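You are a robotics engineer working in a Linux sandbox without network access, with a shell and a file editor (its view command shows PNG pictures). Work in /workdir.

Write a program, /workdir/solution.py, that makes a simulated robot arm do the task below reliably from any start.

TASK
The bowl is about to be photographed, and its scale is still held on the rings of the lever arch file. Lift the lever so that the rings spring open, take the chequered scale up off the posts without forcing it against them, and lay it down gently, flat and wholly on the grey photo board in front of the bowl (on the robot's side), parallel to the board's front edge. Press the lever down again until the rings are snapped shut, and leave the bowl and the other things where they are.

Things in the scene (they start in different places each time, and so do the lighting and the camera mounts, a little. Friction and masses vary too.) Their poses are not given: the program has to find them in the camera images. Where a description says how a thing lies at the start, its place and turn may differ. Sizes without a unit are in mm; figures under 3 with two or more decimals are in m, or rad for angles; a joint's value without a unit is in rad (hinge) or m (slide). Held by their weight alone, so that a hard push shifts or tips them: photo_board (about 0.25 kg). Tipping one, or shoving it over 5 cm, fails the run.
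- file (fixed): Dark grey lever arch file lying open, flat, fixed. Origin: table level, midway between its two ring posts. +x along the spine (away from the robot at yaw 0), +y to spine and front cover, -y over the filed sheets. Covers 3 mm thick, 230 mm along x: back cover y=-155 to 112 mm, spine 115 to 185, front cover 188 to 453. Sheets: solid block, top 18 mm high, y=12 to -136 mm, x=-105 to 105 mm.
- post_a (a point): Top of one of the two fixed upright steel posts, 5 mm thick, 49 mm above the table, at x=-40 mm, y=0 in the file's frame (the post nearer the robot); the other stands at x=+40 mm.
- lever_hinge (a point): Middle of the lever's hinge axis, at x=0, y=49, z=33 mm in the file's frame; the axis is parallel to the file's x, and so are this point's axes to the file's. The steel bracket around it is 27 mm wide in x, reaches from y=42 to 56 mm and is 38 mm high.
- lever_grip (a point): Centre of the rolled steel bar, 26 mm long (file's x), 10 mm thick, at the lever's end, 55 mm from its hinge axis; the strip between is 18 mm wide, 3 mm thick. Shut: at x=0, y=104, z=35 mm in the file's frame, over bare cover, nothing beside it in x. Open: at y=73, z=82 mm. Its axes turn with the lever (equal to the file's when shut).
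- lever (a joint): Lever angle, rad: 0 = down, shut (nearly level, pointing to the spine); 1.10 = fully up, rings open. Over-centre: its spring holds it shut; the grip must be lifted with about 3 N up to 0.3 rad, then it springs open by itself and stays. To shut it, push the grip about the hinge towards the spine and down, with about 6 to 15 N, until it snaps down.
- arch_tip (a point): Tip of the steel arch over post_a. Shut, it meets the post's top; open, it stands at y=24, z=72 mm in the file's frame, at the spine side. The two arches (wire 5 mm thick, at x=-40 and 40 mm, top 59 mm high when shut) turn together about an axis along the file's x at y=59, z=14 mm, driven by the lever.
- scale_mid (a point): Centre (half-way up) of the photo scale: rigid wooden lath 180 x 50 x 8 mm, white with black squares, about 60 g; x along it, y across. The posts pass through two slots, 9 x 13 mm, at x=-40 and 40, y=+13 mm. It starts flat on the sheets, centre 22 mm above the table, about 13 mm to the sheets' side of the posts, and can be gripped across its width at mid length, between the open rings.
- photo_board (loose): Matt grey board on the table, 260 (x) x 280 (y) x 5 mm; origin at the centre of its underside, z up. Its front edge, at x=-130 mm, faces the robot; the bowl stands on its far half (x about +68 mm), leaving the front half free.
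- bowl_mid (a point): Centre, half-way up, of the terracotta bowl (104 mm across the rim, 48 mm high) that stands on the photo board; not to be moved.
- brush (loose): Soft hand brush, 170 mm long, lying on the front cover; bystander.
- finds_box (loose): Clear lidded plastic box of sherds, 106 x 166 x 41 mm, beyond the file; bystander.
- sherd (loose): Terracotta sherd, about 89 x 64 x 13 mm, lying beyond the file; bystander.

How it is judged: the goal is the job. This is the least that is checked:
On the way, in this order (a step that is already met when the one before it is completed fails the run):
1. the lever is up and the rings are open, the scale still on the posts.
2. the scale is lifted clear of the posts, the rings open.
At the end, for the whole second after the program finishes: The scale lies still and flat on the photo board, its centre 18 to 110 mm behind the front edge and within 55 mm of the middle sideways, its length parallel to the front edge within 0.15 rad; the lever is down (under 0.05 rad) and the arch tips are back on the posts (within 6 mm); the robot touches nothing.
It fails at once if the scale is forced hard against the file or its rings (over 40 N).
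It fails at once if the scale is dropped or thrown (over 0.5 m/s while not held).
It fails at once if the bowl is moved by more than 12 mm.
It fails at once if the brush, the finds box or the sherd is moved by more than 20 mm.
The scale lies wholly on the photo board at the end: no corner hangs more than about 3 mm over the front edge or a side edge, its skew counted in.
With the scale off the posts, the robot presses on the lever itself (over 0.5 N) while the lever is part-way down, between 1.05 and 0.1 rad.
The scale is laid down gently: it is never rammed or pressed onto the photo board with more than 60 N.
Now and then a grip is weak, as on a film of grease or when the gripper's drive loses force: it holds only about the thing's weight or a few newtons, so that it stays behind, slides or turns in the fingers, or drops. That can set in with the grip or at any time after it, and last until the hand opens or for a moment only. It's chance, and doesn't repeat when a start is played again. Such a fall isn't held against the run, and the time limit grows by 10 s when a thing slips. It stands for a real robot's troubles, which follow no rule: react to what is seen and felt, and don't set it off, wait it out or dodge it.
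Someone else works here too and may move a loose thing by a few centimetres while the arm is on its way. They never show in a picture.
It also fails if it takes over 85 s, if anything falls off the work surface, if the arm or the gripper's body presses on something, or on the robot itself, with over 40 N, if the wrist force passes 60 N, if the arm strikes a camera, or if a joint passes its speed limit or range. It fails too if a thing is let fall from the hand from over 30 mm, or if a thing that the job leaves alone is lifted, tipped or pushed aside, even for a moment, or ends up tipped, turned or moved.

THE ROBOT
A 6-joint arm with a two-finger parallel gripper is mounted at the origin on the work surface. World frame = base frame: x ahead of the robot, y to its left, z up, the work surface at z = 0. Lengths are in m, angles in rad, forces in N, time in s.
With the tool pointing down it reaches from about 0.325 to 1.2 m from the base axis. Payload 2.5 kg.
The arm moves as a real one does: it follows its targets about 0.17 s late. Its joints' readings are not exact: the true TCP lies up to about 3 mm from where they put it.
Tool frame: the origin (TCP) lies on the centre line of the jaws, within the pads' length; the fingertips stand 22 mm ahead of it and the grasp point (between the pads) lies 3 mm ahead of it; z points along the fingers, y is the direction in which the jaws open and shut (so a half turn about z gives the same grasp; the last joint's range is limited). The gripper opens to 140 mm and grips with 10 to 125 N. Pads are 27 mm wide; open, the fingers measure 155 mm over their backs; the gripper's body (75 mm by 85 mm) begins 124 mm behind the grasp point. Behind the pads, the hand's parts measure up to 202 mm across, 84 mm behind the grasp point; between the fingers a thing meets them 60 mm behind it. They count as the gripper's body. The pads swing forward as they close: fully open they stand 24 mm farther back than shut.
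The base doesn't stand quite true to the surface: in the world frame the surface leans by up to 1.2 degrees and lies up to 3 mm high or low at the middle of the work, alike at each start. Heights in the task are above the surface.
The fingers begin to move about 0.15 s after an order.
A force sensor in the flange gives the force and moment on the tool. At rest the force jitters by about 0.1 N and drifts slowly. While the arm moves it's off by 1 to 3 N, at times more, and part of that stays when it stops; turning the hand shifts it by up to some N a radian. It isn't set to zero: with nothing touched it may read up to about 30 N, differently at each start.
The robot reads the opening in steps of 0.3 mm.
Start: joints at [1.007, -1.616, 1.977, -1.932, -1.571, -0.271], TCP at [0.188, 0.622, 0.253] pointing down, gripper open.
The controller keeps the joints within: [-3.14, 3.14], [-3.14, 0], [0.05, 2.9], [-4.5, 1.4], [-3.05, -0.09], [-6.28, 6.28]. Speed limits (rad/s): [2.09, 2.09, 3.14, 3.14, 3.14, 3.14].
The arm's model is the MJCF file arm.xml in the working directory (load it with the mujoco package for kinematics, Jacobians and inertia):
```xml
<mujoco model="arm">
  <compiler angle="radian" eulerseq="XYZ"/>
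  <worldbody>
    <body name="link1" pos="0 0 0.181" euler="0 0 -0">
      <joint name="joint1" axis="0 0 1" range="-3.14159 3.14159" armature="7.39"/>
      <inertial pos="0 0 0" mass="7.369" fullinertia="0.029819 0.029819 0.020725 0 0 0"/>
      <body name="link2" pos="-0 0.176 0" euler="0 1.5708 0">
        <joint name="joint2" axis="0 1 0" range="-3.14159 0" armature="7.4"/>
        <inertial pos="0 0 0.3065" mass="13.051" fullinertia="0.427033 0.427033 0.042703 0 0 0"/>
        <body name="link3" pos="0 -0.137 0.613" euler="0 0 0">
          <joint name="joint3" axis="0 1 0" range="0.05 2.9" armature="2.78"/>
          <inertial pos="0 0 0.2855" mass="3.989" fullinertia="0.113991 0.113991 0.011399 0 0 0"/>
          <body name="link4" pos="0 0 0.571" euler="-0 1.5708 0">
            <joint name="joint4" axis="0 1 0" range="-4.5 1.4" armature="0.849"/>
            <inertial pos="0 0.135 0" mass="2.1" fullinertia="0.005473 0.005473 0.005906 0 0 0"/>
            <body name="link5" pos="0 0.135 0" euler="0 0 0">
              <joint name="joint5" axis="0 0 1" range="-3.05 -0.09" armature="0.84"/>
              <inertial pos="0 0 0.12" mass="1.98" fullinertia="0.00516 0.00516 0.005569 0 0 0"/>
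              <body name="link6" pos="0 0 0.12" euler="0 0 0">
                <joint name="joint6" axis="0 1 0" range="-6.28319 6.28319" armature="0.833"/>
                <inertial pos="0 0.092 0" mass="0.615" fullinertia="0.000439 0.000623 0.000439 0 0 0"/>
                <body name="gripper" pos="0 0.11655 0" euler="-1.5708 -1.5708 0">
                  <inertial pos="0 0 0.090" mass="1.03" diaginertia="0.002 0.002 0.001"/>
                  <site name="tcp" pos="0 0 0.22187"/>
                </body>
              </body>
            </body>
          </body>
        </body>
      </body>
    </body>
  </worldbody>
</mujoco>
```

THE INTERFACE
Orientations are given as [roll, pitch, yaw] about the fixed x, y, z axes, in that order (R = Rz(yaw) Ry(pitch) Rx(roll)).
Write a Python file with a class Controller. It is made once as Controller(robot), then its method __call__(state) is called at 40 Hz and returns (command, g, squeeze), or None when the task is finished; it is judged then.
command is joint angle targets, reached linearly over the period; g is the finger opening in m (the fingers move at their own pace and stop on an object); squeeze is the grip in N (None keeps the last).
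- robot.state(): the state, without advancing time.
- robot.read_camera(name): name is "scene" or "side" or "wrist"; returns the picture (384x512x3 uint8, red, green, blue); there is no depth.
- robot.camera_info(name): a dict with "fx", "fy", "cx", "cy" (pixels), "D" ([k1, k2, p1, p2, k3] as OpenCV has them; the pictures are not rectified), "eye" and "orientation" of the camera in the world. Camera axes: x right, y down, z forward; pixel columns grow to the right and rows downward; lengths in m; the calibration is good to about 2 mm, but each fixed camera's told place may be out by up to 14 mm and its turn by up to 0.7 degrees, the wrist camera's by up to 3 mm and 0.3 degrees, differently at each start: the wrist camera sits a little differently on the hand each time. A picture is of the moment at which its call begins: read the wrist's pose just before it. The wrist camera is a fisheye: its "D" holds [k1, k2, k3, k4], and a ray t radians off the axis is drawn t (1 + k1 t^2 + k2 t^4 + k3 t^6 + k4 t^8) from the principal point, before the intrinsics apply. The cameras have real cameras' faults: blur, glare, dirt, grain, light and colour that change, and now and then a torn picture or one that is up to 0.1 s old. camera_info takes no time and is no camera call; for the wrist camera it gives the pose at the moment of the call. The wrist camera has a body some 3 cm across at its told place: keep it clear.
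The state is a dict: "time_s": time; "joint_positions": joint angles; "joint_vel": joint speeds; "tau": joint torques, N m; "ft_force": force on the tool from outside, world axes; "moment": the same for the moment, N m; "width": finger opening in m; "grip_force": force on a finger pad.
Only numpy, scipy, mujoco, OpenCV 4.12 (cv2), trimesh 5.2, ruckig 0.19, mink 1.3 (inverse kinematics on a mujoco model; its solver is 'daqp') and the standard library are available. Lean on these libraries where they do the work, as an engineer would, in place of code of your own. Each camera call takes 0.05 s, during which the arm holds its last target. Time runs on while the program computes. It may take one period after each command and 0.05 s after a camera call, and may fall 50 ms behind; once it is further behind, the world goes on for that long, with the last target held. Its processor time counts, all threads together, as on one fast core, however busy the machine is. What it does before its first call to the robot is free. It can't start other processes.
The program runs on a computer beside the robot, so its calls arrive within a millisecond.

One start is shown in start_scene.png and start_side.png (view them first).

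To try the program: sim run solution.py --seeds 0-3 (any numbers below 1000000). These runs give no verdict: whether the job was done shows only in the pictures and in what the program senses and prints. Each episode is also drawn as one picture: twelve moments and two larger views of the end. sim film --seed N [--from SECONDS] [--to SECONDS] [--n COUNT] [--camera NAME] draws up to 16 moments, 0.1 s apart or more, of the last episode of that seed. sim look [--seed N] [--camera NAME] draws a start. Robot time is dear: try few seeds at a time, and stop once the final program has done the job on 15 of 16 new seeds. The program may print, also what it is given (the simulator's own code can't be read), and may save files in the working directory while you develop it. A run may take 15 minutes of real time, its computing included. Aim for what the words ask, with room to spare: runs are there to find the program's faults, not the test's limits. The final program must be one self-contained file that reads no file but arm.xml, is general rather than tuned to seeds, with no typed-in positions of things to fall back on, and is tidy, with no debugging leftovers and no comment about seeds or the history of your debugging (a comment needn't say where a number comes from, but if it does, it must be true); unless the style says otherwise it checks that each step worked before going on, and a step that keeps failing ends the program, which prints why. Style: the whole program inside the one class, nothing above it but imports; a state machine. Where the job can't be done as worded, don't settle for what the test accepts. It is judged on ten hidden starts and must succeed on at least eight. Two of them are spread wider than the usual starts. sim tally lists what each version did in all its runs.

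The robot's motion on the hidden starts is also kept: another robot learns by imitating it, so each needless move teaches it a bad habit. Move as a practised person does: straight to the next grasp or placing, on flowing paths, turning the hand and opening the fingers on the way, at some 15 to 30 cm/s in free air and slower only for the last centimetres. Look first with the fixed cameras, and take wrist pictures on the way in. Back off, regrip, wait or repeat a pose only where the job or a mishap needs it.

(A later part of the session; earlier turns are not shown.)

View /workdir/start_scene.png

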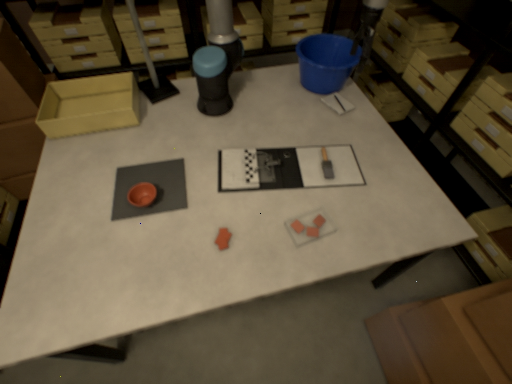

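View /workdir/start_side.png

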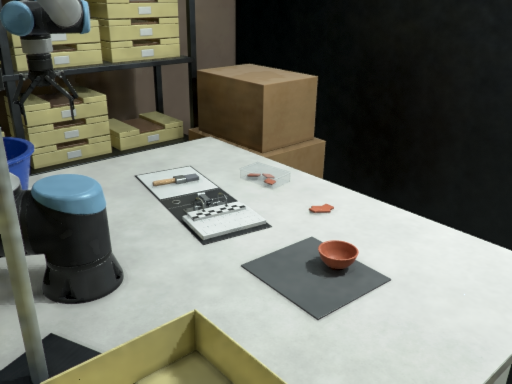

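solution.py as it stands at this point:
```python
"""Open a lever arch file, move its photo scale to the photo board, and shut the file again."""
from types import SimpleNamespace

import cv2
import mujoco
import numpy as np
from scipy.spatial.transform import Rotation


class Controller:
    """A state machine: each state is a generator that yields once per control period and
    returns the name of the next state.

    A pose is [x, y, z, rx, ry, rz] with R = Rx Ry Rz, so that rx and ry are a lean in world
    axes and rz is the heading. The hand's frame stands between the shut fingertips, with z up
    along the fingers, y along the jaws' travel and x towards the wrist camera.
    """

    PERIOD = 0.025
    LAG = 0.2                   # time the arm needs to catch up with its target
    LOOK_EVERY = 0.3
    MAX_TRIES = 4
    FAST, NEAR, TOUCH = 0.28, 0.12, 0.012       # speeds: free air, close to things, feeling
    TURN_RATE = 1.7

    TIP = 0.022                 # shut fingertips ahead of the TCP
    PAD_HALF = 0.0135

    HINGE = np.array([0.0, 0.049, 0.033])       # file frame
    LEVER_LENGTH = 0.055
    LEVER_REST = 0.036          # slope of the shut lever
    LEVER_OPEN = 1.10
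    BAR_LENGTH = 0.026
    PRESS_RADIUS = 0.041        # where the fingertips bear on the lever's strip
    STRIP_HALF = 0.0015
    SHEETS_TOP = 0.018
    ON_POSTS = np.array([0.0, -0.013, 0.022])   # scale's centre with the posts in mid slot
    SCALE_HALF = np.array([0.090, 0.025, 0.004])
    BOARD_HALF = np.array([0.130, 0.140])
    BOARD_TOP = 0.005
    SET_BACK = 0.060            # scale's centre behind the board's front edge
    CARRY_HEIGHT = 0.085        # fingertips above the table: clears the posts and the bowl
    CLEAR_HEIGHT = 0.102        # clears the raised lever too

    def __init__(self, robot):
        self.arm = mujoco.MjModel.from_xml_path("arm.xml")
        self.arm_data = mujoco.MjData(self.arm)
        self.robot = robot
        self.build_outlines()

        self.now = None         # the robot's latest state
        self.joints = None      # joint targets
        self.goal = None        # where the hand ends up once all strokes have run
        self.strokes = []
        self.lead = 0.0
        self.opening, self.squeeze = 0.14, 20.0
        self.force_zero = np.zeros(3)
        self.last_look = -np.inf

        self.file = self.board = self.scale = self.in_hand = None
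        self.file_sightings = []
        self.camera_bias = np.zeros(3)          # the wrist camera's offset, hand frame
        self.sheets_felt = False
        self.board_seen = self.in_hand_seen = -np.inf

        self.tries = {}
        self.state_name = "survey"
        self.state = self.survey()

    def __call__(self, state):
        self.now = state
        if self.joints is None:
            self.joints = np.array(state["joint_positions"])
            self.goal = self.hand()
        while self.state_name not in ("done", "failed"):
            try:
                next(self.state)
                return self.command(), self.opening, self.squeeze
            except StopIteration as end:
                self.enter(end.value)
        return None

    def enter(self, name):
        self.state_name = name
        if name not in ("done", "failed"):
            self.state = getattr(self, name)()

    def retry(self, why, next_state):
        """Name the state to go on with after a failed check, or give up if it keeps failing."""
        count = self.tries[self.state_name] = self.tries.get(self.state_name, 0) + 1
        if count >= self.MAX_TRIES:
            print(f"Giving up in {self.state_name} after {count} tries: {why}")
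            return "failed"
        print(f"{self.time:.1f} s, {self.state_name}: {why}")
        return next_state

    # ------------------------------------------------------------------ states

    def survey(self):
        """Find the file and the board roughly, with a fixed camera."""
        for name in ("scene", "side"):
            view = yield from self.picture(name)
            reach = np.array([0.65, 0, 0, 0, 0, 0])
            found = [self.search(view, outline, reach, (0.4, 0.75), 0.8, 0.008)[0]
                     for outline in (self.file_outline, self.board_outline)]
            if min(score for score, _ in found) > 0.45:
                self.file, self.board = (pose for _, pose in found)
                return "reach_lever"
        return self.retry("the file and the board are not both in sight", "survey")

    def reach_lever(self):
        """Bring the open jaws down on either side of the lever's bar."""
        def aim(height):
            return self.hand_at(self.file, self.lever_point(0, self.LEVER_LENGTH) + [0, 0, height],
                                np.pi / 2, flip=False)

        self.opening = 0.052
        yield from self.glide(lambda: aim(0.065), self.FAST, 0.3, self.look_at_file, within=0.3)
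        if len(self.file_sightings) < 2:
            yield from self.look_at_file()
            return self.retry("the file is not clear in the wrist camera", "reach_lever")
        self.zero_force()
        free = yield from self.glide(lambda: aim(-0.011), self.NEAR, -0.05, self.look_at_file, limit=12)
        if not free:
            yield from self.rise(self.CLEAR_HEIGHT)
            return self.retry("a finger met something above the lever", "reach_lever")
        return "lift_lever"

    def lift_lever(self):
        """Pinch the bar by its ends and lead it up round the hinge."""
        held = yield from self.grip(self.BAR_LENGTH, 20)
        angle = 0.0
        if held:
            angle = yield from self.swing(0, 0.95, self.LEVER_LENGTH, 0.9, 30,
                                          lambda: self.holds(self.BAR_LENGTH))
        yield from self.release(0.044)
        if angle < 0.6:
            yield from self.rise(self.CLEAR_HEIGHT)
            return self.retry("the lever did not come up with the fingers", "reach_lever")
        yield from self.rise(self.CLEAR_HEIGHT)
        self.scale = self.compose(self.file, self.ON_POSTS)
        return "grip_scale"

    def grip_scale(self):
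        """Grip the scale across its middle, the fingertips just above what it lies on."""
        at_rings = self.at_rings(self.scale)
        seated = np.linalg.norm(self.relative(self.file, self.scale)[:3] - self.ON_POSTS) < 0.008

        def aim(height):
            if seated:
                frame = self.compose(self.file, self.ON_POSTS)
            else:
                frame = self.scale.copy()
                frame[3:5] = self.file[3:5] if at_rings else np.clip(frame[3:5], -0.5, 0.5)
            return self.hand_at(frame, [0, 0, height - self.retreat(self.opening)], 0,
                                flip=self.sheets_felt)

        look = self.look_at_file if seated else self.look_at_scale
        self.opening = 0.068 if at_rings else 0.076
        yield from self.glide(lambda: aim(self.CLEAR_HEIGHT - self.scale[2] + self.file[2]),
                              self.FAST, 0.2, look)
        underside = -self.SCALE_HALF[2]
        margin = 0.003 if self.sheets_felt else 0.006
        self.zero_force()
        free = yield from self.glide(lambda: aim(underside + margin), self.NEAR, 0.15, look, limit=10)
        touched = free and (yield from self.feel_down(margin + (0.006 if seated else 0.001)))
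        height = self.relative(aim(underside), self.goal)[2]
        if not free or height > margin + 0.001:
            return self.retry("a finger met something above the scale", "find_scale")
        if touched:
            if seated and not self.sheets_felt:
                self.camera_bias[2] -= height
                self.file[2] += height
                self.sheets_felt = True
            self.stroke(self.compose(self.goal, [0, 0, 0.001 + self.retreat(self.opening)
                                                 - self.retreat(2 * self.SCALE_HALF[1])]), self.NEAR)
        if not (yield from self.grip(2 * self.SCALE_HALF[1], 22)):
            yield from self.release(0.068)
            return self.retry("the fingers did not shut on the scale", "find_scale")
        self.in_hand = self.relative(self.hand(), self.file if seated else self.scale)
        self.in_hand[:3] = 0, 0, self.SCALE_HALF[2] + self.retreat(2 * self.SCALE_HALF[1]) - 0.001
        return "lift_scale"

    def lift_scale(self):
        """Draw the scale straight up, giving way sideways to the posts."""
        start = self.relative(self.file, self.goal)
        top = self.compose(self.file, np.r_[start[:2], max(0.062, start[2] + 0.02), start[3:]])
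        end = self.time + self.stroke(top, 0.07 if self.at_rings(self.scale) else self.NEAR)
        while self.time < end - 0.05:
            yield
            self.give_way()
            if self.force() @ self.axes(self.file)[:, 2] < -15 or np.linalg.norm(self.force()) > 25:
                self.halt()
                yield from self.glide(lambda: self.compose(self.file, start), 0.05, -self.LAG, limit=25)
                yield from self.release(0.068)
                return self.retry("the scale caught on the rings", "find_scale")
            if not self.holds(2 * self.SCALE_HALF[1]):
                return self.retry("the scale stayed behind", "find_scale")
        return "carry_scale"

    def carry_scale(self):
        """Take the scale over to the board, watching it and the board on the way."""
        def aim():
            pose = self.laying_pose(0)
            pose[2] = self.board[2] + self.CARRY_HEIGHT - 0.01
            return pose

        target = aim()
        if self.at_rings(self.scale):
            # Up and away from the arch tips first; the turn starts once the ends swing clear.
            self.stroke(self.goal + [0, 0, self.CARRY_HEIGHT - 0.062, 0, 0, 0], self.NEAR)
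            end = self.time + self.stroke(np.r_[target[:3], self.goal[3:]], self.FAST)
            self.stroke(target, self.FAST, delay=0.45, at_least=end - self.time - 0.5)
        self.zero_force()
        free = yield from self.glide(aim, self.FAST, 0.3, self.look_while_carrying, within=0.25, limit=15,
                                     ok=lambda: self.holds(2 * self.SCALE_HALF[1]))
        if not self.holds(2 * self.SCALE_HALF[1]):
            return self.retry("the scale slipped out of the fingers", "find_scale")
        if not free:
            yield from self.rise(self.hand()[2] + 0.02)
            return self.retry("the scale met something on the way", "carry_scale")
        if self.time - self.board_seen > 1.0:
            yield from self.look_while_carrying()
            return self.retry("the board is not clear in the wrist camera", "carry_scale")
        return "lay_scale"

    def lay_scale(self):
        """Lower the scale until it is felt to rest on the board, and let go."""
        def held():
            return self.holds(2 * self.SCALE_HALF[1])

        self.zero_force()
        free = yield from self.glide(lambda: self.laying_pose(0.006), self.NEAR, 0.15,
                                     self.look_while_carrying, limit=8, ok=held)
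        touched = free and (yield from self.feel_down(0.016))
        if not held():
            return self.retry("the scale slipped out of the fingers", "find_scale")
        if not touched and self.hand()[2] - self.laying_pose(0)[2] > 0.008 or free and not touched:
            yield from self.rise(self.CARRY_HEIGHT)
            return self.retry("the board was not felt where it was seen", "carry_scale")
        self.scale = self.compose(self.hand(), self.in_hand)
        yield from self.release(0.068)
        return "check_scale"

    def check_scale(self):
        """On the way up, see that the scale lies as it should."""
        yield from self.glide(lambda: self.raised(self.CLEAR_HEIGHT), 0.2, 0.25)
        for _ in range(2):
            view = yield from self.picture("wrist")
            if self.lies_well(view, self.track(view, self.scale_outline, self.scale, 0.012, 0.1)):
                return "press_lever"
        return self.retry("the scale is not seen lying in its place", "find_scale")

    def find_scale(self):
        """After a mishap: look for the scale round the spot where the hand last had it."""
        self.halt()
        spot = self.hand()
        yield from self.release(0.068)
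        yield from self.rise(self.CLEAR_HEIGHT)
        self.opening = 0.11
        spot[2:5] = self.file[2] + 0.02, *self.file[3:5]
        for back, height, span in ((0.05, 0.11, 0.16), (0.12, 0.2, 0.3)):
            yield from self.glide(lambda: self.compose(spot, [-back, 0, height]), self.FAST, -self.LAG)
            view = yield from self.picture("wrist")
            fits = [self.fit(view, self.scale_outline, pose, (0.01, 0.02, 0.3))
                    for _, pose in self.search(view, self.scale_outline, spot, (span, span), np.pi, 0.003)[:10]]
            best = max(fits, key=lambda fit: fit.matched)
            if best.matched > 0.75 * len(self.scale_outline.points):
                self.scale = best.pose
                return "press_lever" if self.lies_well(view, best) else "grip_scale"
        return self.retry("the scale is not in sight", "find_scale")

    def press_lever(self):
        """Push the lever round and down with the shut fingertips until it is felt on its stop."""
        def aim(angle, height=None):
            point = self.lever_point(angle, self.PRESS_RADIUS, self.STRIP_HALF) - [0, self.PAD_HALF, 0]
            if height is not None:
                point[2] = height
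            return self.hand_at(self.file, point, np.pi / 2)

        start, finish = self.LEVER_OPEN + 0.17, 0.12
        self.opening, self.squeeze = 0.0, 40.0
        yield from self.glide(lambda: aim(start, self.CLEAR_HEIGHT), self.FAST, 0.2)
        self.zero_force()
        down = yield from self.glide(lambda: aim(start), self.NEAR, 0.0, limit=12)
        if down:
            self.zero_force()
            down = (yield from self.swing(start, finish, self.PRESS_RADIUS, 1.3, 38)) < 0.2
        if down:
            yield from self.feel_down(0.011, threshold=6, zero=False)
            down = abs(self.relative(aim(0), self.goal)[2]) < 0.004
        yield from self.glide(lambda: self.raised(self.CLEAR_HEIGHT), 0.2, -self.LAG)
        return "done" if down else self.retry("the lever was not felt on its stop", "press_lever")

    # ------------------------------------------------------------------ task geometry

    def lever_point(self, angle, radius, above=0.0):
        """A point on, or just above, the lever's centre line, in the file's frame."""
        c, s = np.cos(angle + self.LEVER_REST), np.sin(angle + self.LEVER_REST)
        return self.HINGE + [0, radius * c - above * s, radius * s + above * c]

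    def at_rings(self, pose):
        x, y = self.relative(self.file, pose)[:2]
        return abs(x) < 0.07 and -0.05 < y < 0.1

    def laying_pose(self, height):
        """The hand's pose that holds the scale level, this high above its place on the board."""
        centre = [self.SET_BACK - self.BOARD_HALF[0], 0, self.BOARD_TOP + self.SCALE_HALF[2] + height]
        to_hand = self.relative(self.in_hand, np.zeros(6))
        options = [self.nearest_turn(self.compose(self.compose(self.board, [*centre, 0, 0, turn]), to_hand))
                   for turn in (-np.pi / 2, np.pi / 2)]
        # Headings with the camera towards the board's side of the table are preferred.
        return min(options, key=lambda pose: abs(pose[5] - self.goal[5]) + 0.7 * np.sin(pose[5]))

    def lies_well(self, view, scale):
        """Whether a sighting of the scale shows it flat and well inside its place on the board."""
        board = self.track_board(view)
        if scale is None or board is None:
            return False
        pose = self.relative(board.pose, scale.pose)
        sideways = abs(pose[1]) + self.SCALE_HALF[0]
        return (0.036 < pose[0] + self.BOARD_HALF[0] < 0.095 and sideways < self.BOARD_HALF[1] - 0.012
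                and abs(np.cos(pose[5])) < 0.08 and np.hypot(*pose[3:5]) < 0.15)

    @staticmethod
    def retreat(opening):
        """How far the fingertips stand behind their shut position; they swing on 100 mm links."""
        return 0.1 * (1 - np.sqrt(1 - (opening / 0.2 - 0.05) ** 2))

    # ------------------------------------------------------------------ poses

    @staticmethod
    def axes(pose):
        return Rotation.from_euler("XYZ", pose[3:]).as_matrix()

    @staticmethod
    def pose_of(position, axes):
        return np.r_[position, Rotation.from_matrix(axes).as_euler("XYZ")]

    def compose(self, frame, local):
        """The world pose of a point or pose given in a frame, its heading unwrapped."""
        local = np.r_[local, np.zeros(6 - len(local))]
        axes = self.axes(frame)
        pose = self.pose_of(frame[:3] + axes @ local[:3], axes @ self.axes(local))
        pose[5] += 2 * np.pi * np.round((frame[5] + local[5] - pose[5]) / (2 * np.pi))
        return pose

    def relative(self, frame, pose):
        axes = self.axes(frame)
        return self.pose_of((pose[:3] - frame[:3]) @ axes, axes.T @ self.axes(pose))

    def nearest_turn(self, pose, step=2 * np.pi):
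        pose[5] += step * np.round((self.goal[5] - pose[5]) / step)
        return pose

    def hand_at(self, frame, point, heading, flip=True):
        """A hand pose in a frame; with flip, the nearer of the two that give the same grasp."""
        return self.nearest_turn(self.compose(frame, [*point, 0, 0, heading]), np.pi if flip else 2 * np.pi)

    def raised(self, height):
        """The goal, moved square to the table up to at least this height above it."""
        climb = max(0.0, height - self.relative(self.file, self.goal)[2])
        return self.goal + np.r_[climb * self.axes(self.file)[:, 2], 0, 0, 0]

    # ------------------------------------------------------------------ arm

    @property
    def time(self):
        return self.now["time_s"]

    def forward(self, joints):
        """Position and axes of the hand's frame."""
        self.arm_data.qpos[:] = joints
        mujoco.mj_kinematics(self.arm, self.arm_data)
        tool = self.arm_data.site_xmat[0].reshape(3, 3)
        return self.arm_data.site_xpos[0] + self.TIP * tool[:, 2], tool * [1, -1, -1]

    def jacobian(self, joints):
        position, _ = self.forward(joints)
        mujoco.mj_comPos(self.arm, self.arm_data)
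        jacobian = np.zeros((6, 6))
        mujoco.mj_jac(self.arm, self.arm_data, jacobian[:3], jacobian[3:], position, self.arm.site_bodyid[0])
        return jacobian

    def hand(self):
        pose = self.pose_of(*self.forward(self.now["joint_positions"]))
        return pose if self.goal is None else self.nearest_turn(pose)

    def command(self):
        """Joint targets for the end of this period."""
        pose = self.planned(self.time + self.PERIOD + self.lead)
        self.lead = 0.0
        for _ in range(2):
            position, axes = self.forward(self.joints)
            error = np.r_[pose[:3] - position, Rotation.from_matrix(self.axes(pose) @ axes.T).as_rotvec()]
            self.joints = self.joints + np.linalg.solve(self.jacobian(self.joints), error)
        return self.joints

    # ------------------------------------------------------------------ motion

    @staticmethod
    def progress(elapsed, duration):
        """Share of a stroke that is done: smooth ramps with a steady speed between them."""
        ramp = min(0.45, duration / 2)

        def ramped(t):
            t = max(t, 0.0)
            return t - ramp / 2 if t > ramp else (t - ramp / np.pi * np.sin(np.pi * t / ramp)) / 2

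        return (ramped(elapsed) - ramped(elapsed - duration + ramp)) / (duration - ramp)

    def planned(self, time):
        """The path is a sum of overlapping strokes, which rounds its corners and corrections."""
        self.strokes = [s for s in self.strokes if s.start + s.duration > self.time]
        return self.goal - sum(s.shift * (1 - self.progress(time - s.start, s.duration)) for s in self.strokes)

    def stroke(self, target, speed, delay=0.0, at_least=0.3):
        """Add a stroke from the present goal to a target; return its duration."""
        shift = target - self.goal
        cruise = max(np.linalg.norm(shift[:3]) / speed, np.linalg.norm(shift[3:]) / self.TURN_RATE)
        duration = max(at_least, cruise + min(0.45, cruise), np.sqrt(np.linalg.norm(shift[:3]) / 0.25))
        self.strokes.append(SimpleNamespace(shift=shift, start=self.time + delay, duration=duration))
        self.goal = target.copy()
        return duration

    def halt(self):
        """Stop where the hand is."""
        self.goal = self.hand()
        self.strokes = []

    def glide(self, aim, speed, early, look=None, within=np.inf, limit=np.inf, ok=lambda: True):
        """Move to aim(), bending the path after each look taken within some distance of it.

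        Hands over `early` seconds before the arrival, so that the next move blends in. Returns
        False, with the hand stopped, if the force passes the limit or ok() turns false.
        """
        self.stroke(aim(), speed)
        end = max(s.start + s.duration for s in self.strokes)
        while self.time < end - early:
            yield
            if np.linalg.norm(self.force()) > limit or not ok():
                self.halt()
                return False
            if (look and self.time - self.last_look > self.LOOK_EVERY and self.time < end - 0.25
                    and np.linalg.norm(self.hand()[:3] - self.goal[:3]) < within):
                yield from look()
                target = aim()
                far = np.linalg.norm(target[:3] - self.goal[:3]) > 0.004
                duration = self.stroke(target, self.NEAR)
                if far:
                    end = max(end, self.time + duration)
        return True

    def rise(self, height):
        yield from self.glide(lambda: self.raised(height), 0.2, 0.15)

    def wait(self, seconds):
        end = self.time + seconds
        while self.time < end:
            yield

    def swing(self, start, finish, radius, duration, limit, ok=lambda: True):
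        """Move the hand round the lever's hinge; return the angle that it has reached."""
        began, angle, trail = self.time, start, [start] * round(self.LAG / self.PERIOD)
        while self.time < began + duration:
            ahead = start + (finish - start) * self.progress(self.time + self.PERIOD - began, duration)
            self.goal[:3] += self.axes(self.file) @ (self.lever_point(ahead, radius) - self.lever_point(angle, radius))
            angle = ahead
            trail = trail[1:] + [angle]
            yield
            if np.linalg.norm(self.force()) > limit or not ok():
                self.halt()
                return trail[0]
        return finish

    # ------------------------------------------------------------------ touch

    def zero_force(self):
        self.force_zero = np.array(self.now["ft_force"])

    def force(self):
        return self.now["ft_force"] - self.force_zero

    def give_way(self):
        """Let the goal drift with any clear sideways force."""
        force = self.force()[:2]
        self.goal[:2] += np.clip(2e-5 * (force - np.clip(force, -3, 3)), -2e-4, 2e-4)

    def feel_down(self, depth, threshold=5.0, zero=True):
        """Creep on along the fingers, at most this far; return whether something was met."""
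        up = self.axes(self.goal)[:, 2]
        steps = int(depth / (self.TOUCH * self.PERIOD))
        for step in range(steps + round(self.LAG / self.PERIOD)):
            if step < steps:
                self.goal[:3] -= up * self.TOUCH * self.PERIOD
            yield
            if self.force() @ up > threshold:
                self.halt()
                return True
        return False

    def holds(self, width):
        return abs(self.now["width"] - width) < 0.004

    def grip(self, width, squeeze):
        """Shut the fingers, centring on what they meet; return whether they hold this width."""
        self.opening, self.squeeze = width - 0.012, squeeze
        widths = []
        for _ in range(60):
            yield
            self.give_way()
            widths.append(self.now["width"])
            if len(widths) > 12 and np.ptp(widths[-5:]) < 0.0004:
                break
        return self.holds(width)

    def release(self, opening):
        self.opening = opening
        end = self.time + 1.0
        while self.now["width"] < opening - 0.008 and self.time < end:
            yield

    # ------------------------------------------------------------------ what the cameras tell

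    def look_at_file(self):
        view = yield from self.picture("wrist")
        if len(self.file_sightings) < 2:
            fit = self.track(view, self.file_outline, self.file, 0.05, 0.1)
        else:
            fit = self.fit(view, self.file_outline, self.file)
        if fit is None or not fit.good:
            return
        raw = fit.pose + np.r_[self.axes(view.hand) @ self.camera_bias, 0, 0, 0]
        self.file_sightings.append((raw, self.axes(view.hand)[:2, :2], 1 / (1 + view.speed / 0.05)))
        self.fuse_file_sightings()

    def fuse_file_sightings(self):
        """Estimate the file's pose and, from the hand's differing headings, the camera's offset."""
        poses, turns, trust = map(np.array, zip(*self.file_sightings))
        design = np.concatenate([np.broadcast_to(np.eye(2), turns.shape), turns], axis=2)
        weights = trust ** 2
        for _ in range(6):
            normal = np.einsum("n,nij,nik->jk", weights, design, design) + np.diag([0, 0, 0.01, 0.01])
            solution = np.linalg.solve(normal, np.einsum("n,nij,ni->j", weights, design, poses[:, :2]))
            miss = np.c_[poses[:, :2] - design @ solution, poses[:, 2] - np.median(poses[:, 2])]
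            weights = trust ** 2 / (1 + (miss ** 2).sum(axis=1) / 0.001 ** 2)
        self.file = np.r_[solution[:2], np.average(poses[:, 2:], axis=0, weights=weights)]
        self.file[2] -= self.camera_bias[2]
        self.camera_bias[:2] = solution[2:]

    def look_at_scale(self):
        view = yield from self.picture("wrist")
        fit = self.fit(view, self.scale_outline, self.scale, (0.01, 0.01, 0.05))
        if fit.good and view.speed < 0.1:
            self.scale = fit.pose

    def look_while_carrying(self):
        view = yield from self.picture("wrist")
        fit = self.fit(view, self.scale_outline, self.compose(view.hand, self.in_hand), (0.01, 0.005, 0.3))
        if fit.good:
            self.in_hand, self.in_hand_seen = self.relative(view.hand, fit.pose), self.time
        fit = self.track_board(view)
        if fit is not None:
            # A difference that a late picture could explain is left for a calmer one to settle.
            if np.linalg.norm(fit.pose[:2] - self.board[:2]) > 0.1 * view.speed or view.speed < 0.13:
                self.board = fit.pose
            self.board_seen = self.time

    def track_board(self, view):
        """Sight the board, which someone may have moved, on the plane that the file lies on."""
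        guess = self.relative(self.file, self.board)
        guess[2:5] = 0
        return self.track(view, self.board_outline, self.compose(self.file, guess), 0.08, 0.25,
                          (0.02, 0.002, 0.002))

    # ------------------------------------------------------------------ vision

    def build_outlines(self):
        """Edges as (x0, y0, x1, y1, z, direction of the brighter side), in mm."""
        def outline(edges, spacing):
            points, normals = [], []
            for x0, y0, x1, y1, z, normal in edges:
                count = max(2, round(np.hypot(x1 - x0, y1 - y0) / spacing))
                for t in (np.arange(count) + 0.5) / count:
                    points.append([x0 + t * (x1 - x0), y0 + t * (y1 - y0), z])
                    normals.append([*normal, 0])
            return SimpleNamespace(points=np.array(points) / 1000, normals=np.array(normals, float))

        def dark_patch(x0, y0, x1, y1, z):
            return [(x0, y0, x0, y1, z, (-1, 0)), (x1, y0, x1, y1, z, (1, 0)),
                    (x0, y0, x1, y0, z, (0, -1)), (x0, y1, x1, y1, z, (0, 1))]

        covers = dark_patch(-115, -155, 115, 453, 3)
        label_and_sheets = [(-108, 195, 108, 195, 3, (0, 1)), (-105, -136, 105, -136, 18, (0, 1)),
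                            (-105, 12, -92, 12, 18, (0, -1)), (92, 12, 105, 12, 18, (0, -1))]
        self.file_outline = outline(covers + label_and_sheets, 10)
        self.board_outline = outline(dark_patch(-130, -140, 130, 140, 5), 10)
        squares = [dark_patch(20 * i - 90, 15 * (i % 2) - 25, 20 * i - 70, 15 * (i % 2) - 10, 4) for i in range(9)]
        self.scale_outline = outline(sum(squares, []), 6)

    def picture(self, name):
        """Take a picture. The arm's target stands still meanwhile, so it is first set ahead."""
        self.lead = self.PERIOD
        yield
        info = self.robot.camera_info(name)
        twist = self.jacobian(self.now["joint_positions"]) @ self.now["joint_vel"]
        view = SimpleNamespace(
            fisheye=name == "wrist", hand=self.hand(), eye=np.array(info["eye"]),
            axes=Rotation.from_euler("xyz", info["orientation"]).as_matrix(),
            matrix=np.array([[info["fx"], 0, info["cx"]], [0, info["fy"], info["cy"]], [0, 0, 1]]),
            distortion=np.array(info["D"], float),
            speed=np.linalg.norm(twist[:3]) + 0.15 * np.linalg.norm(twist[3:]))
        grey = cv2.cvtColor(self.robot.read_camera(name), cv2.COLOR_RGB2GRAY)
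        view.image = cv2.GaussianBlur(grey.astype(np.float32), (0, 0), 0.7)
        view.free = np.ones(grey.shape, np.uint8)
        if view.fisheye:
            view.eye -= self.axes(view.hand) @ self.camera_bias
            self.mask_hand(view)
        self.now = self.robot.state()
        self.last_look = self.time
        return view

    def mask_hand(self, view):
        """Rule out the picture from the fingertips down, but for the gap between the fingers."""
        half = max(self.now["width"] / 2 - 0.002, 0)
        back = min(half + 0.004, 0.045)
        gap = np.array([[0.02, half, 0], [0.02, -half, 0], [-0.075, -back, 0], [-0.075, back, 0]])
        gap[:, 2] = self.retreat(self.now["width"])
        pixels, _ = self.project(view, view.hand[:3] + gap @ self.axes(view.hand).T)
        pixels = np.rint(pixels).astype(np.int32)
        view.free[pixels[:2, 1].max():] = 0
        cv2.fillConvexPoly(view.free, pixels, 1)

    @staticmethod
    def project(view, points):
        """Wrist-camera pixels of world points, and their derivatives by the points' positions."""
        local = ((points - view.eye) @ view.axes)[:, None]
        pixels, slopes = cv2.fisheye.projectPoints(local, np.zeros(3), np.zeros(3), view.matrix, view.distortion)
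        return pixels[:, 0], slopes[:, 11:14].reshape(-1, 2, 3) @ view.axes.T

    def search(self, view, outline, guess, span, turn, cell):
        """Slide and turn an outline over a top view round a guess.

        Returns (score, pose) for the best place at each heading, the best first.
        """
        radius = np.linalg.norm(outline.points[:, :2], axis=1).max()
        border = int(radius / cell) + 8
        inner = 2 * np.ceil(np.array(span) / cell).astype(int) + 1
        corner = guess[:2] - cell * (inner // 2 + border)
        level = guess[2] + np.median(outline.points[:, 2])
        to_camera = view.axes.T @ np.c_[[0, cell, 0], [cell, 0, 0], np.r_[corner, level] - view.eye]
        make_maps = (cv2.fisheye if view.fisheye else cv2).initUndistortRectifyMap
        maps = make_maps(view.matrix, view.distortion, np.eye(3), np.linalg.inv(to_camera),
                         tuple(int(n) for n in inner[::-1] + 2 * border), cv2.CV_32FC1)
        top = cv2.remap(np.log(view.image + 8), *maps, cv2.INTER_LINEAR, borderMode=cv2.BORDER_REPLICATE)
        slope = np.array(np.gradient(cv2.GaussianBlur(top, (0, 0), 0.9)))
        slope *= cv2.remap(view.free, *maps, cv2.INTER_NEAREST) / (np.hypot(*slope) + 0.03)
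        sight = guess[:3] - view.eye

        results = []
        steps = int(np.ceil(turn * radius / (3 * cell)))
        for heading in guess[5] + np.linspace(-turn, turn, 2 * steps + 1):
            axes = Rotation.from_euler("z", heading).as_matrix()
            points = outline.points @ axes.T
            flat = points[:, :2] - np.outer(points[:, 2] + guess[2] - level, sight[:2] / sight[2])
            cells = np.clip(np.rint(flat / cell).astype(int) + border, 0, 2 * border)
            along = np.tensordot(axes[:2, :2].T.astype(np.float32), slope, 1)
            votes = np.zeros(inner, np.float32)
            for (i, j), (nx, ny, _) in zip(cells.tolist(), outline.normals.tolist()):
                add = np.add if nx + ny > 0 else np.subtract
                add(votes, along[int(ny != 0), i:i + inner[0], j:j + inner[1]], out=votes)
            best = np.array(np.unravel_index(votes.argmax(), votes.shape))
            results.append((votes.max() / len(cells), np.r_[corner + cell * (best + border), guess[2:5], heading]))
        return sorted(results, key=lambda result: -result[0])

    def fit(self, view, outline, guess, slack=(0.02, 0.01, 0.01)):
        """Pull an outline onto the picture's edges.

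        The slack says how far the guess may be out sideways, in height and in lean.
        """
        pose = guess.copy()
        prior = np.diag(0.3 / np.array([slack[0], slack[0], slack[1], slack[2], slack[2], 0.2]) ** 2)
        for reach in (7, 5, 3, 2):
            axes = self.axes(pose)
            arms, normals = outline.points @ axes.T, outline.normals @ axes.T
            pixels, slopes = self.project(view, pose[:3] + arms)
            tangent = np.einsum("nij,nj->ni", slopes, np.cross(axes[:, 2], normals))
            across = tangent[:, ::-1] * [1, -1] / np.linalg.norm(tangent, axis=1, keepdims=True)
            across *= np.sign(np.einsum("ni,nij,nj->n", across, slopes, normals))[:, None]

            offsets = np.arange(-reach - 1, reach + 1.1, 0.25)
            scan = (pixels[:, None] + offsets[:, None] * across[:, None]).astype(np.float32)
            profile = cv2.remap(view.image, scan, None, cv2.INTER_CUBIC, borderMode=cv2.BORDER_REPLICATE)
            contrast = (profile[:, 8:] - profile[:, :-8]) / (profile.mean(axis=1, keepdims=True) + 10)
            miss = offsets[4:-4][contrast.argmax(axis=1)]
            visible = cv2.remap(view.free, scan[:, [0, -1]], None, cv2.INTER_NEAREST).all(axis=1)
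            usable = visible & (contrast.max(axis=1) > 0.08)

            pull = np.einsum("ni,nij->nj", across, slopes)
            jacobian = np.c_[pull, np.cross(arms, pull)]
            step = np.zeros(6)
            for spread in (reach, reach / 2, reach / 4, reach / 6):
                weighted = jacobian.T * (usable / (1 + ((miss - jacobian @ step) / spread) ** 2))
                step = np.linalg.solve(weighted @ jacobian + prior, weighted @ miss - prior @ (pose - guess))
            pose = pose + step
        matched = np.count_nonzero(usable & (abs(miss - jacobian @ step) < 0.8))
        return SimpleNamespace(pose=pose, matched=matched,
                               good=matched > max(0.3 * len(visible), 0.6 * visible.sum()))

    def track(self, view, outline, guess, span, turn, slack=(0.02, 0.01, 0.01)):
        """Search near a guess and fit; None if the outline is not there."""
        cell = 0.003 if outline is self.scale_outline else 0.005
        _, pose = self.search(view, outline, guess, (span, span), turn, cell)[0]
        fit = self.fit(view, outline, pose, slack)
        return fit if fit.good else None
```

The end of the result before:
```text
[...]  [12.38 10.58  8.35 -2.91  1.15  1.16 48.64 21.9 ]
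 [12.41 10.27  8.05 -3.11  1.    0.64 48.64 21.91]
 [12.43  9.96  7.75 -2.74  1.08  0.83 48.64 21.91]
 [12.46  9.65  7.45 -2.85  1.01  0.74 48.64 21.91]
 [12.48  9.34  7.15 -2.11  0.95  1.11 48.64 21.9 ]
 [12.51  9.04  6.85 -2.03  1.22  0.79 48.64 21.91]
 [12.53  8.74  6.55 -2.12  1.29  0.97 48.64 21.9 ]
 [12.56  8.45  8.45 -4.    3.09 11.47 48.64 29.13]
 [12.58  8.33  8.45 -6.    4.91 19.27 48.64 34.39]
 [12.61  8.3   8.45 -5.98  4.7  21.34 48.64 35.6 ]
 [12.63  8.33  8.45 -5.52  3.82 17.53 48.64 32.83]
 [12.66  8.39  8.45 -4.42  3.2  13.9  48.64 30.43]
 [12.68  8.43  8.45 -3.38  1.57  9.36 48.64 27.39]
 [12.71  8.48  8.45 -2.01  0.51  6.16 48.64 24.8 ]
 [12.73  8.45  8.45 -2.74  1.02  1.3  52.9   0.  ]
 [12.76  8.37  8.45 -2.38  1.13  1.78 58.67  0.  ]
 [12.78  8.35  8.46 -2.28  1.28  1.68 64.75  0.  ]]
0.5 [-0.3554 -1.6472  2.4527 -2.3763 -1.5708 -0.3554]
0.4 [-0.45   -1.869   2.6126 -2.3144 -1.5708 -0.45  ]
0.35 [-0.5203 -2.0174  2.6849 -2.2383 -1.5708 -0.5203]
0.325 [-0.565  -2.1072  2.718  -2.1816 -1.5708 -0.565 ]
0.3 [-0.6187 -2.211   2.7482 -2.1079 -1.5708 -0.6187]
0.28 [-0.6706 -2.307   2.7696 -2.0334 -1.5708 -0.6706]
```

```bash
cd /workdir; cat > ed.py <<'E'
import re
s=open('solution.py').read()
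def rep(a,b):
    global s
    assert s.count(a)==1,(s.count(a),a); s=s.replace(a,b)
def between(a,b,new):
    global s
    i=s.index(a);j=s.index(b,i);s=s[:i]+new+s[j:]
rep("0.28, 0.12, 0.012  ","0.28, 0.13, 0.008  ")
rep("    TURN_RATE = 1.7\n","    TURN_RATE = 1.7\n    MIN_REACH = 0.315           # paths bend round the base at this distance\n")
rep("    BOARD_HALF = np","    SCALE_WIDTH = 0.050\n    BOARD_HALF = np")
rep("    CARRY_HEIGHT = 0.085        # fingertips above the table: clears the posts and the bowl\n    CLEAR_HEIGHT = 0.102        # clears the raised lever too",
"    LIFT_HEIGHT = 0.062         # fingertips above the table: the scale is off the posts,\n    CARRY_HEIGHT = 0.080        # it passes over the bowl,\n    CLEAR_HEIGHT = 0.102        # the fingers pass over the raised lever")
rep("self.board_seen = self.in_hand_seen = -np.inf","self.board_seen = -np.inf")
rep("            self.goal = self.hand()\n        while","            self.goal = self.hand()\n            self.force_zero = np.array(state[\"ft_force\"])\n        while")
between("    def survey(self):","    # ------------------------------------------------------------------ task geometry",'''    def survey(self):
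        """Find the file and the board roughly, with a fixed camera."""
        ahead = np.array([0.65, 0, 0, 0, 0, 0])
        for name in ("scene", "side"):
            view = yield from self.picture(name)
            found = [self.search(view, outline, ahead, (0.42, 0.75), 0.75, 0.007)[0]
                     for outline in (self.file_bold_outline, self.board_outline)]
            if min(score for score, _ in found) > 0.48:
                self.file, self.board = (pose for _, pose in found)
                return "reach_lever"
        return self.retry("the file and the board are not both in sight", "survey")

    def reach_lever(self):
        """Bring the open jaws down on either side of the lever's bar."""
        def aim(height):
            bar = self.lever_point(0, self.LEVER_LENGTH)
            return self.hand_at(self.file, bar + [0, 0, height], np.pi / 2, flip=False)

        self.opening = 0.052
        yield from self.glide(lambda: aim(0.065), self.FAST, 0.3, self.look_at_file, within=0.3)
        for _ in range(3):
            if len(self.file_sightings) < 2:
                yield from self.look_at_file()
        if len(self.file_sightings) < 2:
            return self.retry("the file is not clear in the wrist camera", "survey")
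        if (yield from self.glide(lambda: aim(-0.012), self.NEAR, -0.05, self.look_at_file, limit=12)):
            return "lift_lever"
        yield from self.rise(self.CLEAR_HEIGHT)
        return self.retry("a finger met something above the lever", "reach_lever")

    def lift_lever(self):
        """Pinch the bar by its ends and lead it up round the hinge."""
        if (yield from self.grip(self.BAR_LENGTH, 20)):
            up = (yield from self.swing(0, 0.95, self.LEVER_LENGTH, 0.9, 30, self.holding)) > 0.6
        else:
            # Empty jaws after an earlier pull mean that the lever has sprung up by itself.
            up = not self.holding() and self.state_name in self.tries or self.sheets_felt
        yield from self.release(0.044)
        yield from self.rise(self.CLEAR_HEIGHT)
        if not up:
            return self.retry("the lever did not come up with the fingers", "reach_lever")
        self.scale = self.compose(self.file, self.ON_POSTS)
        return "grip_scale"

    def grip_scale(self):
        """Grip the scale across its middle, the fingertips just above what it lies on."""
        seated, at_rings = self.seated(), self.at_rings()

        def frame():
            # A seated scale is gripped where the jaws will centre its slots on the posts.
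            if seated:
                return self.compose(self.file, self.ON_POSTS)
            lean = self.file[3:5] if at_rings else np.clip(self.scale[3:5], -0.5, 0.5)
            return np.r_[self.scale[:3], lean, self.scale[5]]

        def aim(height):
            """The hand with its open fingertips this high above the scale's underside."""
            return self.hand_at(frame(), [0, 0, height - self.SCALE_HALF[2] - self.retreat(opening)], 0,
                                flip=self.sheets_felt)

        look = self.look_at_file if seated else self.look_at_scale
        self.opening = opening = 0.068 if at_rings else 0.076
        yield from self.glide(lambda: self.raised(self.CLEAR_HEIGHT, aim(0.03)), self.FAST, 0.25, look)
        free = yield from self.glide(lambda: aim(0.0065), self.NEAR, 0.15, look, limit=10)
        touched = free and (yield from self.feel_down(0.014 if seated else 0.009))
        height = self.relative(aim(0), self.goal)[2]
        if not free or height > 0.0065:
            return self.retry("a finger met something above the scale", "find_scale")
        if touched and seated and not self.sheets_felt:
            self.camera_bias[2] -= height
            self.file[2] += height
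            self.sheets_felt = True
        # The fingertips swing forward as they close.
        swing = self.retreat(opening) - self.retreat(self.SCALE_WIDTH)
        self.stroke(self.compose(self.goal, [0, 0, swing + 0.001]), self.NEAR)
        yield from self.wait(0.1)
        if not (yield from self.grip(self.SCALE_WIDTH, 22)):
            return self.retry("the fingers did not shut on the scale", "find_scale")
        self.in_hand = self.relative(self.hand(), frame() if seated else self.scale)
        self.in_hand[[1, 3]] = 0
        return "lift_scale"

    def lift_scale(self):
        """Draw the scale straight up, giving way sideways to the posts."""
        start = self.goal.copy()
        height = max(self.LIFT_HEIGHT, self.relative(self.file, start)[2] + 0.044)
        end = self.time + self.stroke(self.raised(height), 0.07 if self.at_rings() else self.NEAR)
        while self.time < end - 0.12:
            yield
            self.give_way()
            if not self.holding():
                self.coast()
                return self.retry("the scale stayed behind", "find_scale")
            if np.linalg.norm(self.force()) > 15:
                self.halt()
                yield from self.glide(lambda: start, 0.05, -self.LAG, limit=25)
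                yield from self.release(0.068)
                yield from self.rise(self.CLEAR_HEIGHT)
                return self.retry("the scale caught on the rings",
                                  "reach_lever" if self.seated() else "find_scale")
        return "carry_scale"

    def carry_scale(self):
        """Take the scale over to the board, watching it and the board on the way."""
        def aim():
            return self.laying_pose(self.CARRY_HEIGHT - self.BOARD_TOP)

        # The turn starts once the scale's ends can swing clear of the arches.
        self.stroke(self.raised(self.CARRY_HEIGHT), self.NEAR)
        duration = self.stroke(np.r_[aim()[:3], self.goal[3:]], self.FAST)
        self.stroke(aim(), self.FAST, delay=0.3, at_least=duration - 0.4)
        free = yield from self.glide(aim, self.FAST, 0.3, self.look_while_carrying, within=0.25,
                                     limit=12, ok=self.holding)
        for _ in range(3):
            if free and self.time - self.board_seen > 1.2:
                yield from self.look_while_carrying()
        if not self.holding():
            return self.slipped()
        if not free:
            yield from self.rise(self.hand()[2] + 0.02)
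            return self.retry("the scale met something on the way", "carry_scale")
        if self.time - self.board_seen > 1.5:
            return self.retry("the board is not clear in the wrist camera", "carry_scale")
        return "lay_scale"

    def lay_scale(self):
        """Lower the scale until it is felt to rest on the board, and let go."""
        free = yield from self.glide(lambda: self.laying_pose(0.005), self.NEAR, 0.15,
                                     self.look_while_carrying, limit=8, ok=self.holding)
        touched = not free or (yield from self.feel_down(0.018))
        if not self.holding():
            return self.slipped()
        if not touched or self.hand()[2] - self.laying_pose(0)[2] > 0.012:
            yield from self.rise(self.CARRY_HEIGHT)
            yield from self.look_while_carrying()
            return self.retry("the board was not felt where it was seen", "carry_scale")
        self.scale = self.compose(self.hand(), self.in_hand)
        yield from self.release(0.068)
        return "check_scale"

    def check_scale(self):
        """On the way up, see that the scale lies as it should."""
        yield from self.glide(lambda: self.raised(self.CLEAR_HEIGHT), 0.2, 0.35)
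        for _ in range(3):
            view = yield from self.picture("wrist")
            if self.lies_well(view, self.track(view, self.scale_outline, self.scale, 0.012, 0.1)):
                return "press_lever"
        return self.retry("the scale is not seen lying in its place", "find_scale")

    def find_scale(self):
        """After a mishap: look for the scale round its last known place, from ever higher up."""
        yield from self.release(0.068)
        yield from self.rise(self.CLEAR_HEIGHT)
        spot = np.r_[self.scale[:2], self.file[2:5], self.goal[5]]
        lookouts = [(0.0, self.CLEAR_HEIGHT, 0.068, 0.06)] if self.at_rings() else []
        lookouts += [(0.05, 0.12, 0.11, 0.16), (0.12, 0.22, 0.14, 0.3)]
        for back, height, self.opening, span in lookouts:
            yield from self.glide(lambda: self.compose(spot, [-back, 0, height]), self.FAST, -0.1)
            view = yield from self.picture("wrist")
            best = self.spot_scale(view, spot, span)
            if best is not None:
                self.scale = best.pose
                return "press_lever" if self.lies_well(view, best) else "grip_scale"
        return self.retry("the scale is not in sight", "find_scale")

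    def press_lever(self):
        """Push the lever round and down with the shut fingertips until it is felt on its stop."""
        def aim(angle):
            edge = self.lever_point(angle, self.PRESS_RADIUS, self.STRIP_HALF)
            return self.hand_at(self.file, edge - [0, self.PAD_HALF, 0], np.pi / 2)

        start, finish = self.LEVER_OPEN + 0.17, 0.09
        self.opening, self.squeeze = 0.0, 40.0
        yield from self.glide(lambda: self.raised(self.CLEAR_HEIGHT, aim(start)), self.FAST, 0.2)
        down = ((yield from self.glide(lambda: aim(start), self.NEAR, 0.05, limit=12))
                and (yield from self.swing(start, finish, self.PRESS_RADIUS, 1.3, 38)) < 0.2
                and (yield from self.feel_down(0.009, threshold=9))
                and abs(self.relative(aim(0), self.goal)[2]) < 0.004)
        if down:
            yield from self.glide(lambda: self.raised(self.CARRY_HEIGHT), 0.2, -self.LAG)
            return "done"
        yield from self.rise(self.CLEAR_HEIGHT)
        return self.retry("the lever was not felt on its stop", "press_lever")

    def slipped(self):
        self.scale = self.compose(self.hand(), self.in_hand)
        return self.retry("the scale slipped out of the fingers", "find_scale")

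''')
between("    def at_rings(self, pose):","    def laying_pose",'''    def seated(self):
        """Whether the scale lies flat on the sheets with the posts in its slots."""
        pose = self.relative(self.file, self.scale)
        return (np.linalg.norm(pose[:3] - self.ON_POSTS) < 0.008
                and np.hypot(*pose[3:5]) < 0.15 and abs(pose[5]) < 0.15)

    def at_rings(self):
        x, y = self.relative(self.file, self.scale)[:2]
        return abs(x) < 0.07 and -0.05 < y < 0.1

''')
rep("        to_hand = self.relative(self.in_hand, np.zeros(6))\n","""        in_hand = self.in_hand.copy()
        in_hand[3:5] *= np.hypot(*in_hand[3:5]) > 0.04      # a slight lean is measuring noise
        to_hand = self.relative(in_hand, np.zeros(6))
""")
between("    def raised(self","    # ------------------------------------------------------------------ arm",'''    def raised(self, height, pose=None):
        """A pose, by default the goal, moved square to the table up to at least this height."""
        pose = self.goal if pose is None else pose
        climb = max(0.0, height - self.relative(self.file, pose)[2])
        return pose + np.r_[climb * self.axes(self.file)[:, 2], 0, 0, 0]

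''')
rep("        self.lead = 0.0\n        for _","        self.lead = 0.0\n        pose[:2] *= max(1.0, self.MIN_REACH / np.hypot(*pose[:2]))\n        for _")
rep("    def glide(self",'''    def coast(self):
        """Stop softly, where the arm's target is."""
        self.goal = self.planned(self.time)
        self.strokes = []

    def glide(self''')
rep("""            if np.linalg.norm(self.force()) > limit or not ok():
                self.halt()
                return False
""","""            if np.linalg.norm(self.force()) > limit:
                self.halt()
                return False
            if not ok():
                self.coast()
                return False
            self.follow_drift()
""")
between("    def zero_force(self):","    def force(self)",'''    def follow_drift(self):
        """In free air the sensor's zero follows its reading; a contact rises much faster."""
        self.force_zero = self.force_zero + 0.06 * self.force()

''')
rep("2e-5 * (force - np.clip(force, -3, 3)), -2e-4, 2e-4)","6e-6 * (force - np.clip(force, -3, 3)), -1e-4, 1e-4)")
between("    def feel_down(self","    def release(self",'''    def feel_down(self, depth, threshold=4.0):
        """Creep on along the fingers, at most this far; return whether something was met."""
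        up = self.axes(self.goal)[:, 2]
        steps = int(depth / (self.TOUCH * self.PERIOD))
        for step in range(steps + round(self.LAG / self.PERIOD)):
            if step < steps:
                self.goal[:3] -= up * self.TOUCH * self.PERIOD
            yield
            if self.force() @ up > threshold:
                self.halt()
                self.goal[:3] += 0.0003 * up
                return True
            self.follow_drift()
        return False

    def holding(self):
        """Whether something keeps the fingers from the opening that they are ordered to."""
        return self.now["width"] > self.opening + 0.004

    def grip(self, width, squeeze):
        """Shut the fingers gently, centring on what they meet; return whether they hold this width."""
        self.squeeze = squeeze
        widths = []
        for _ in range(80):
            self.opening = max(width - 0.012, self.opening - 0.1 * self.PERIOD)
            yield
            self.give_way()
            widths.append(self.now["width"])
            if len(widths) > 14 and np.ptp(widths[-5:]) < 0.0004:
                break
        self.opening = width - 0.012
        return abs(self.now["width"] - width) < 0.004

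''')
between("    def look_while_carrying(self):","        fit = self.track_board(view)\n        if fit is not None:",'''    def look_while_carrying(self):
        view = yield from self.picture("wrist")
        # A weak grip lets the scale turn about the jaws' axis.
        for turns in ((0,), (-1.0, -0.75, -0.5, -0.25, 0.25, 0.5, 0.75, 1.0)):
            guesses = [self.compose(view.hand, self.in_hand + [0, 0, 0, 0, turn, 0]) for turn in turns]
            fit = max((self.fit(view, self.scale_outline, guess, (0.01, 0.005, 0.3)) for guess in guesses),
                      key=lambda fit: fit.support)
            if fit.good and fit.support > 0.3:
                self.in_hand = self.relative(view.hand, fit.pose)
                break
''')
rep("    def track_board(self",'''    def spot_scale(self, view, spot, span):
        """Sight the scale at any heading, on the table or as high as the sheets; None if unsure."""
        fits = []
        for height in (0.006, 0.026):
            guess = self.compose(spot, [0, 0, height])
            fits += [self.fit(view, self.scale_outline, pose, (0.01, 0.02, 0.3))
                     for _, pose in self.search(view, self.scale_outline, guess, (span, span), np.pi, 0.003)[:6]]
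        best = max(fits, key=lambda fit: fit.support)
        return best if best.support > 0.55 else None

    def track_board(self''')
rep("        self.board_outline =","""        self.file_bold_outline = outline(label_and_sheets[:2] + [
            (-115, 15, -115, 190, 3, (-1, 0)), (115, 15, 115, 190, 3, (1, 0)),
            (-115, -155, 115, -155, 3, (0, -1))], 10)
        self.board_outline =""")
between("        matched = np.count_nonzero","    def track(self",'''        matched = usable & (abs(miss - jacobian @ step) < 1.0)
        each_way = abs(outline.normals[matched, :2]).sum(axis=0)
        return SimpleNamespace(
            pose=pose, support=(2 * matched.sum() - visible.sum()) / len(visible),
            good=matched.sum() > max(24, 0.5 * visible.sum()) and each_way.min() > 6)

''')
open('solution.py','w').write(s)
E
python ed.py; sed -i 's/f.matched/round(float(f.support),2)/' dbg_tail.py
cat > t2.py <<'E'
import pickle,glob,numpy as np,cv2,time
from solution import *
np.set_printoptions(precision=3,suppress=True,linewidth=200)
class R:
    def camera_info(s,n):return o[n][0]
    def read_camera(s,n):return o[n][1][0]
    def state(s):return o['st']
for f in sorted(glob.glob('d/p0*')):
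    o=pickle.load(open(f,'rb'));C=Controller(R());C.now=o['st'];out=[];t=time.time()
    for n in('scene','side'):
        g=C.picture(n);next(g)
        try:next(g)
        except StopIteration as e:v=e.value
        for ol in(C.file_bold_outline,C.board_outline):
            r=C.search(v,ol,np.array([.65,0,0,0,0,0]),(.42,.75),.75,.007);p=r[0][1]
            w=max([s for s,q in r if np.hypot(*(q-p)[:2])>.06]+[0]);out.append(np.r_[r[0][0],w,p[[0,1,5]]])
    print(*out,round(time.time()-t,2))
E
python t2.py
```

```text
[ 0.857  0.313  0.566  0.105 -0.188] [ 0.835  0.327  0.524 -0.245 -0.107] [ 0.834  0.381  0.552  0.077 -0.188] [ 0.788  0.374  0.524 -0.259 -0.107] 0.07
[0.845 0.431 0.552 0.231 0.188] [ 0.874  0.     0.608 -0.399  0.   ] [0.857 0.36  0.517 0.189 0.188] [ 0.798  0.589  0.58  -0.42   0.   ] 0.06
[ 0.899  0.407  0.531  0.196 -0.188] [ 0.839  0.554  0.594 -0.301  0.   ] [ 0.791  0.319  0.545  0.21  -0.188] [ 0.747  0.55   0.615 -0.294  0.   ] 0.06
[ 0.905  0.3    0.545  0.126 -0.094] [ 0.866  0.575  0.461 -0.217  0.107] [ 0.846  0.32   0.545  0.154 -0.094] [ 0.763  0.444  0.468 -0.196  0.107] 0.06
[0.878 0.312 0.51  0.196 0.   ] [ 0.848  0.     0.538 -0.35   0.214] [0.779 0.382 0.482 0.168 0.   ] [ 0.696  0.512  0.531 -0.357  0.214] 0.06
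[ 0.874  0.27   0.643  0.119 -0.188] [ 0.813  0.4    0.482 -0.364  0.   ] [ 0.861  0.349  0.636  0.105 -0.188] [ 0.774  0.4    0.489 -0.364 -0.107] 0.07
[ 0.816  0.301  0.496  0.196 -0.094] [ 0.838  0.     0.405 -0.217  0.107] [ 0.868  0.385  0.503  0.21  -0.094] [ 0.8    0.     0.419 -0.196  0.107] 0.06
[0.872 0.284 0.482 0.154 0.094] [ 0.763  0.466  0.58  -0.441  0.   ] [0.862 0.346 0.44  0.126 0.094] [ 0.773  0.     0.559 -0.455  0.   ] 0.06
[ 0.889  0.29   0.44   0.14  -0.094] [ 0.888  0.339  0.44  -0.28   0.   ] [ 0.85   0.332  0.44   0.14  -0.094] [ 0.728  0.495  0.447 -0.28   0.   ] 0.06
[0.89  0.342 0.608 0.028 0.094] [ 0.863  0.     0.391 -0.315  0.107] [0.862 0.413 0.587 0.028 0.094] [ 0.778  0.328  0.377 -0.315  0.107] 0.06
[ 0.85   0.43   0.65   0.126 -0.188] [ 0.844  0.643  0.433 -0.371  0.214] [ 0.858  0.358  0.636  0.133 -0.188] [ 0.759  0.397  0.433 -0.364  0.214] 0.06
[ 0.868  0.44   0.559  0.042 -0.188] [ 0.646  0.565  0.615 -0.287  0.107] [ 0.853  0.353  0.58   0.07  -0.188] [ 0.765  0.598  0.636 -0.259  0.107] 0.06
[ 0.893  0.266  0.566  0.168 -0.094] [ 0.859  0.     0.489 -0.252  0.   ] [ 0.851  0.354  0.538  0.154 -0.094] [ 0.77   0.     0.482 -0.259  0.   ] 0.06
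[ 0.857  0.298  0.391  0.266 -0.188] [ 0.842  0.     0.405 -0.259  0.   ] [ 0.813  0.337  0.342  0.28  -0.188] [ 0.76   0.321  0.384 -0.238  0.   ] 0.06
[ 0.908  0.452  0.475  0.119 -0.188] [ 0.858  0.569  0.461 -0.35   0.107] [ 0.861  0.421  0.454  0.098 -0.188] [ 0.73   0.434  0.447 -0.357  0.107] 0.07
[0.908 0.346 0.657 0.175 0.188] [ 0.872  0.416  0.601 -0.231  0.   ] [0.859 0.383 0.636 0.154 0.188] [ 0.732  0.408  0.594 -0.245  0.   ] 0.06
[ 0.868  0.346  0.566  0.021 -0.094] [ 0.829  0.351  0.51  -0.287 -0.214] [0.847 0.348 0.552 0.021 0.   ] [ 0.728  0.463  0.496 -0.294 -0.214] 0.07
[ 0.861  0.374  0.601  0.035 -0.094] [ 0.799  0.506  0.517 -0.315  0.214] [0.843 0.361 0.601 0.028 0.   ] [ 0.764  0.45   0.517 -0.329  0.214] 0.06
[ 0.893  0.378  0.566  0.175 -0.188] [ 0.834  0.552  0.545 -0.315  0.   ] [ 0.853  0.364  0.58   0.168 -0.188] [ 0.746  0.484  0.559 -0.308  0.107] 0.06
[ 0.827  0.447  0.496  0.238 -0.188] [ 0.835  0.     0.594 -0.196 -0.214] [ 0.856  0.36   0.482  0.259 -0.188] [ 0.803  0.369  0.587 -0.182 -0.214] 0.07
[ 0.84   0.377  0.587  0.126 -0.188] [ 0.863  0.418  0.587 -0.385  0.107] [ 0.826  0.362  0.559  0.098 -0.188] [ 0.677  0.446  0.566 -0.399  0.107] 0.07
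[0.902 0.293 0.524 0.154 0.   ] [ 0.786  0.558  0.559 -0.42   0.107] [0.861 0.333 0.496 0.147 0.   ] [ 0.78   0.488  0.552 -0.413  0.107] 0.06
[0.88  0.297 0.545 0.077 0.094] [ 0.855  0.     0.531 -0.238  0.107] [0.838 0.35  0.552 0.077 0.094] [ 0.658  0.47   0.545 -0.245  0.107] 0.06
[ 0.915  0.308  0.559  0.224 -0.188] [ 0.847  0.     0.398 -0.385  0.   ] [ 0.838  0.392  0.524  0.196 -0.188] [ 0.725  0.337  0.384 -0.399  0.   ] 0.06
```

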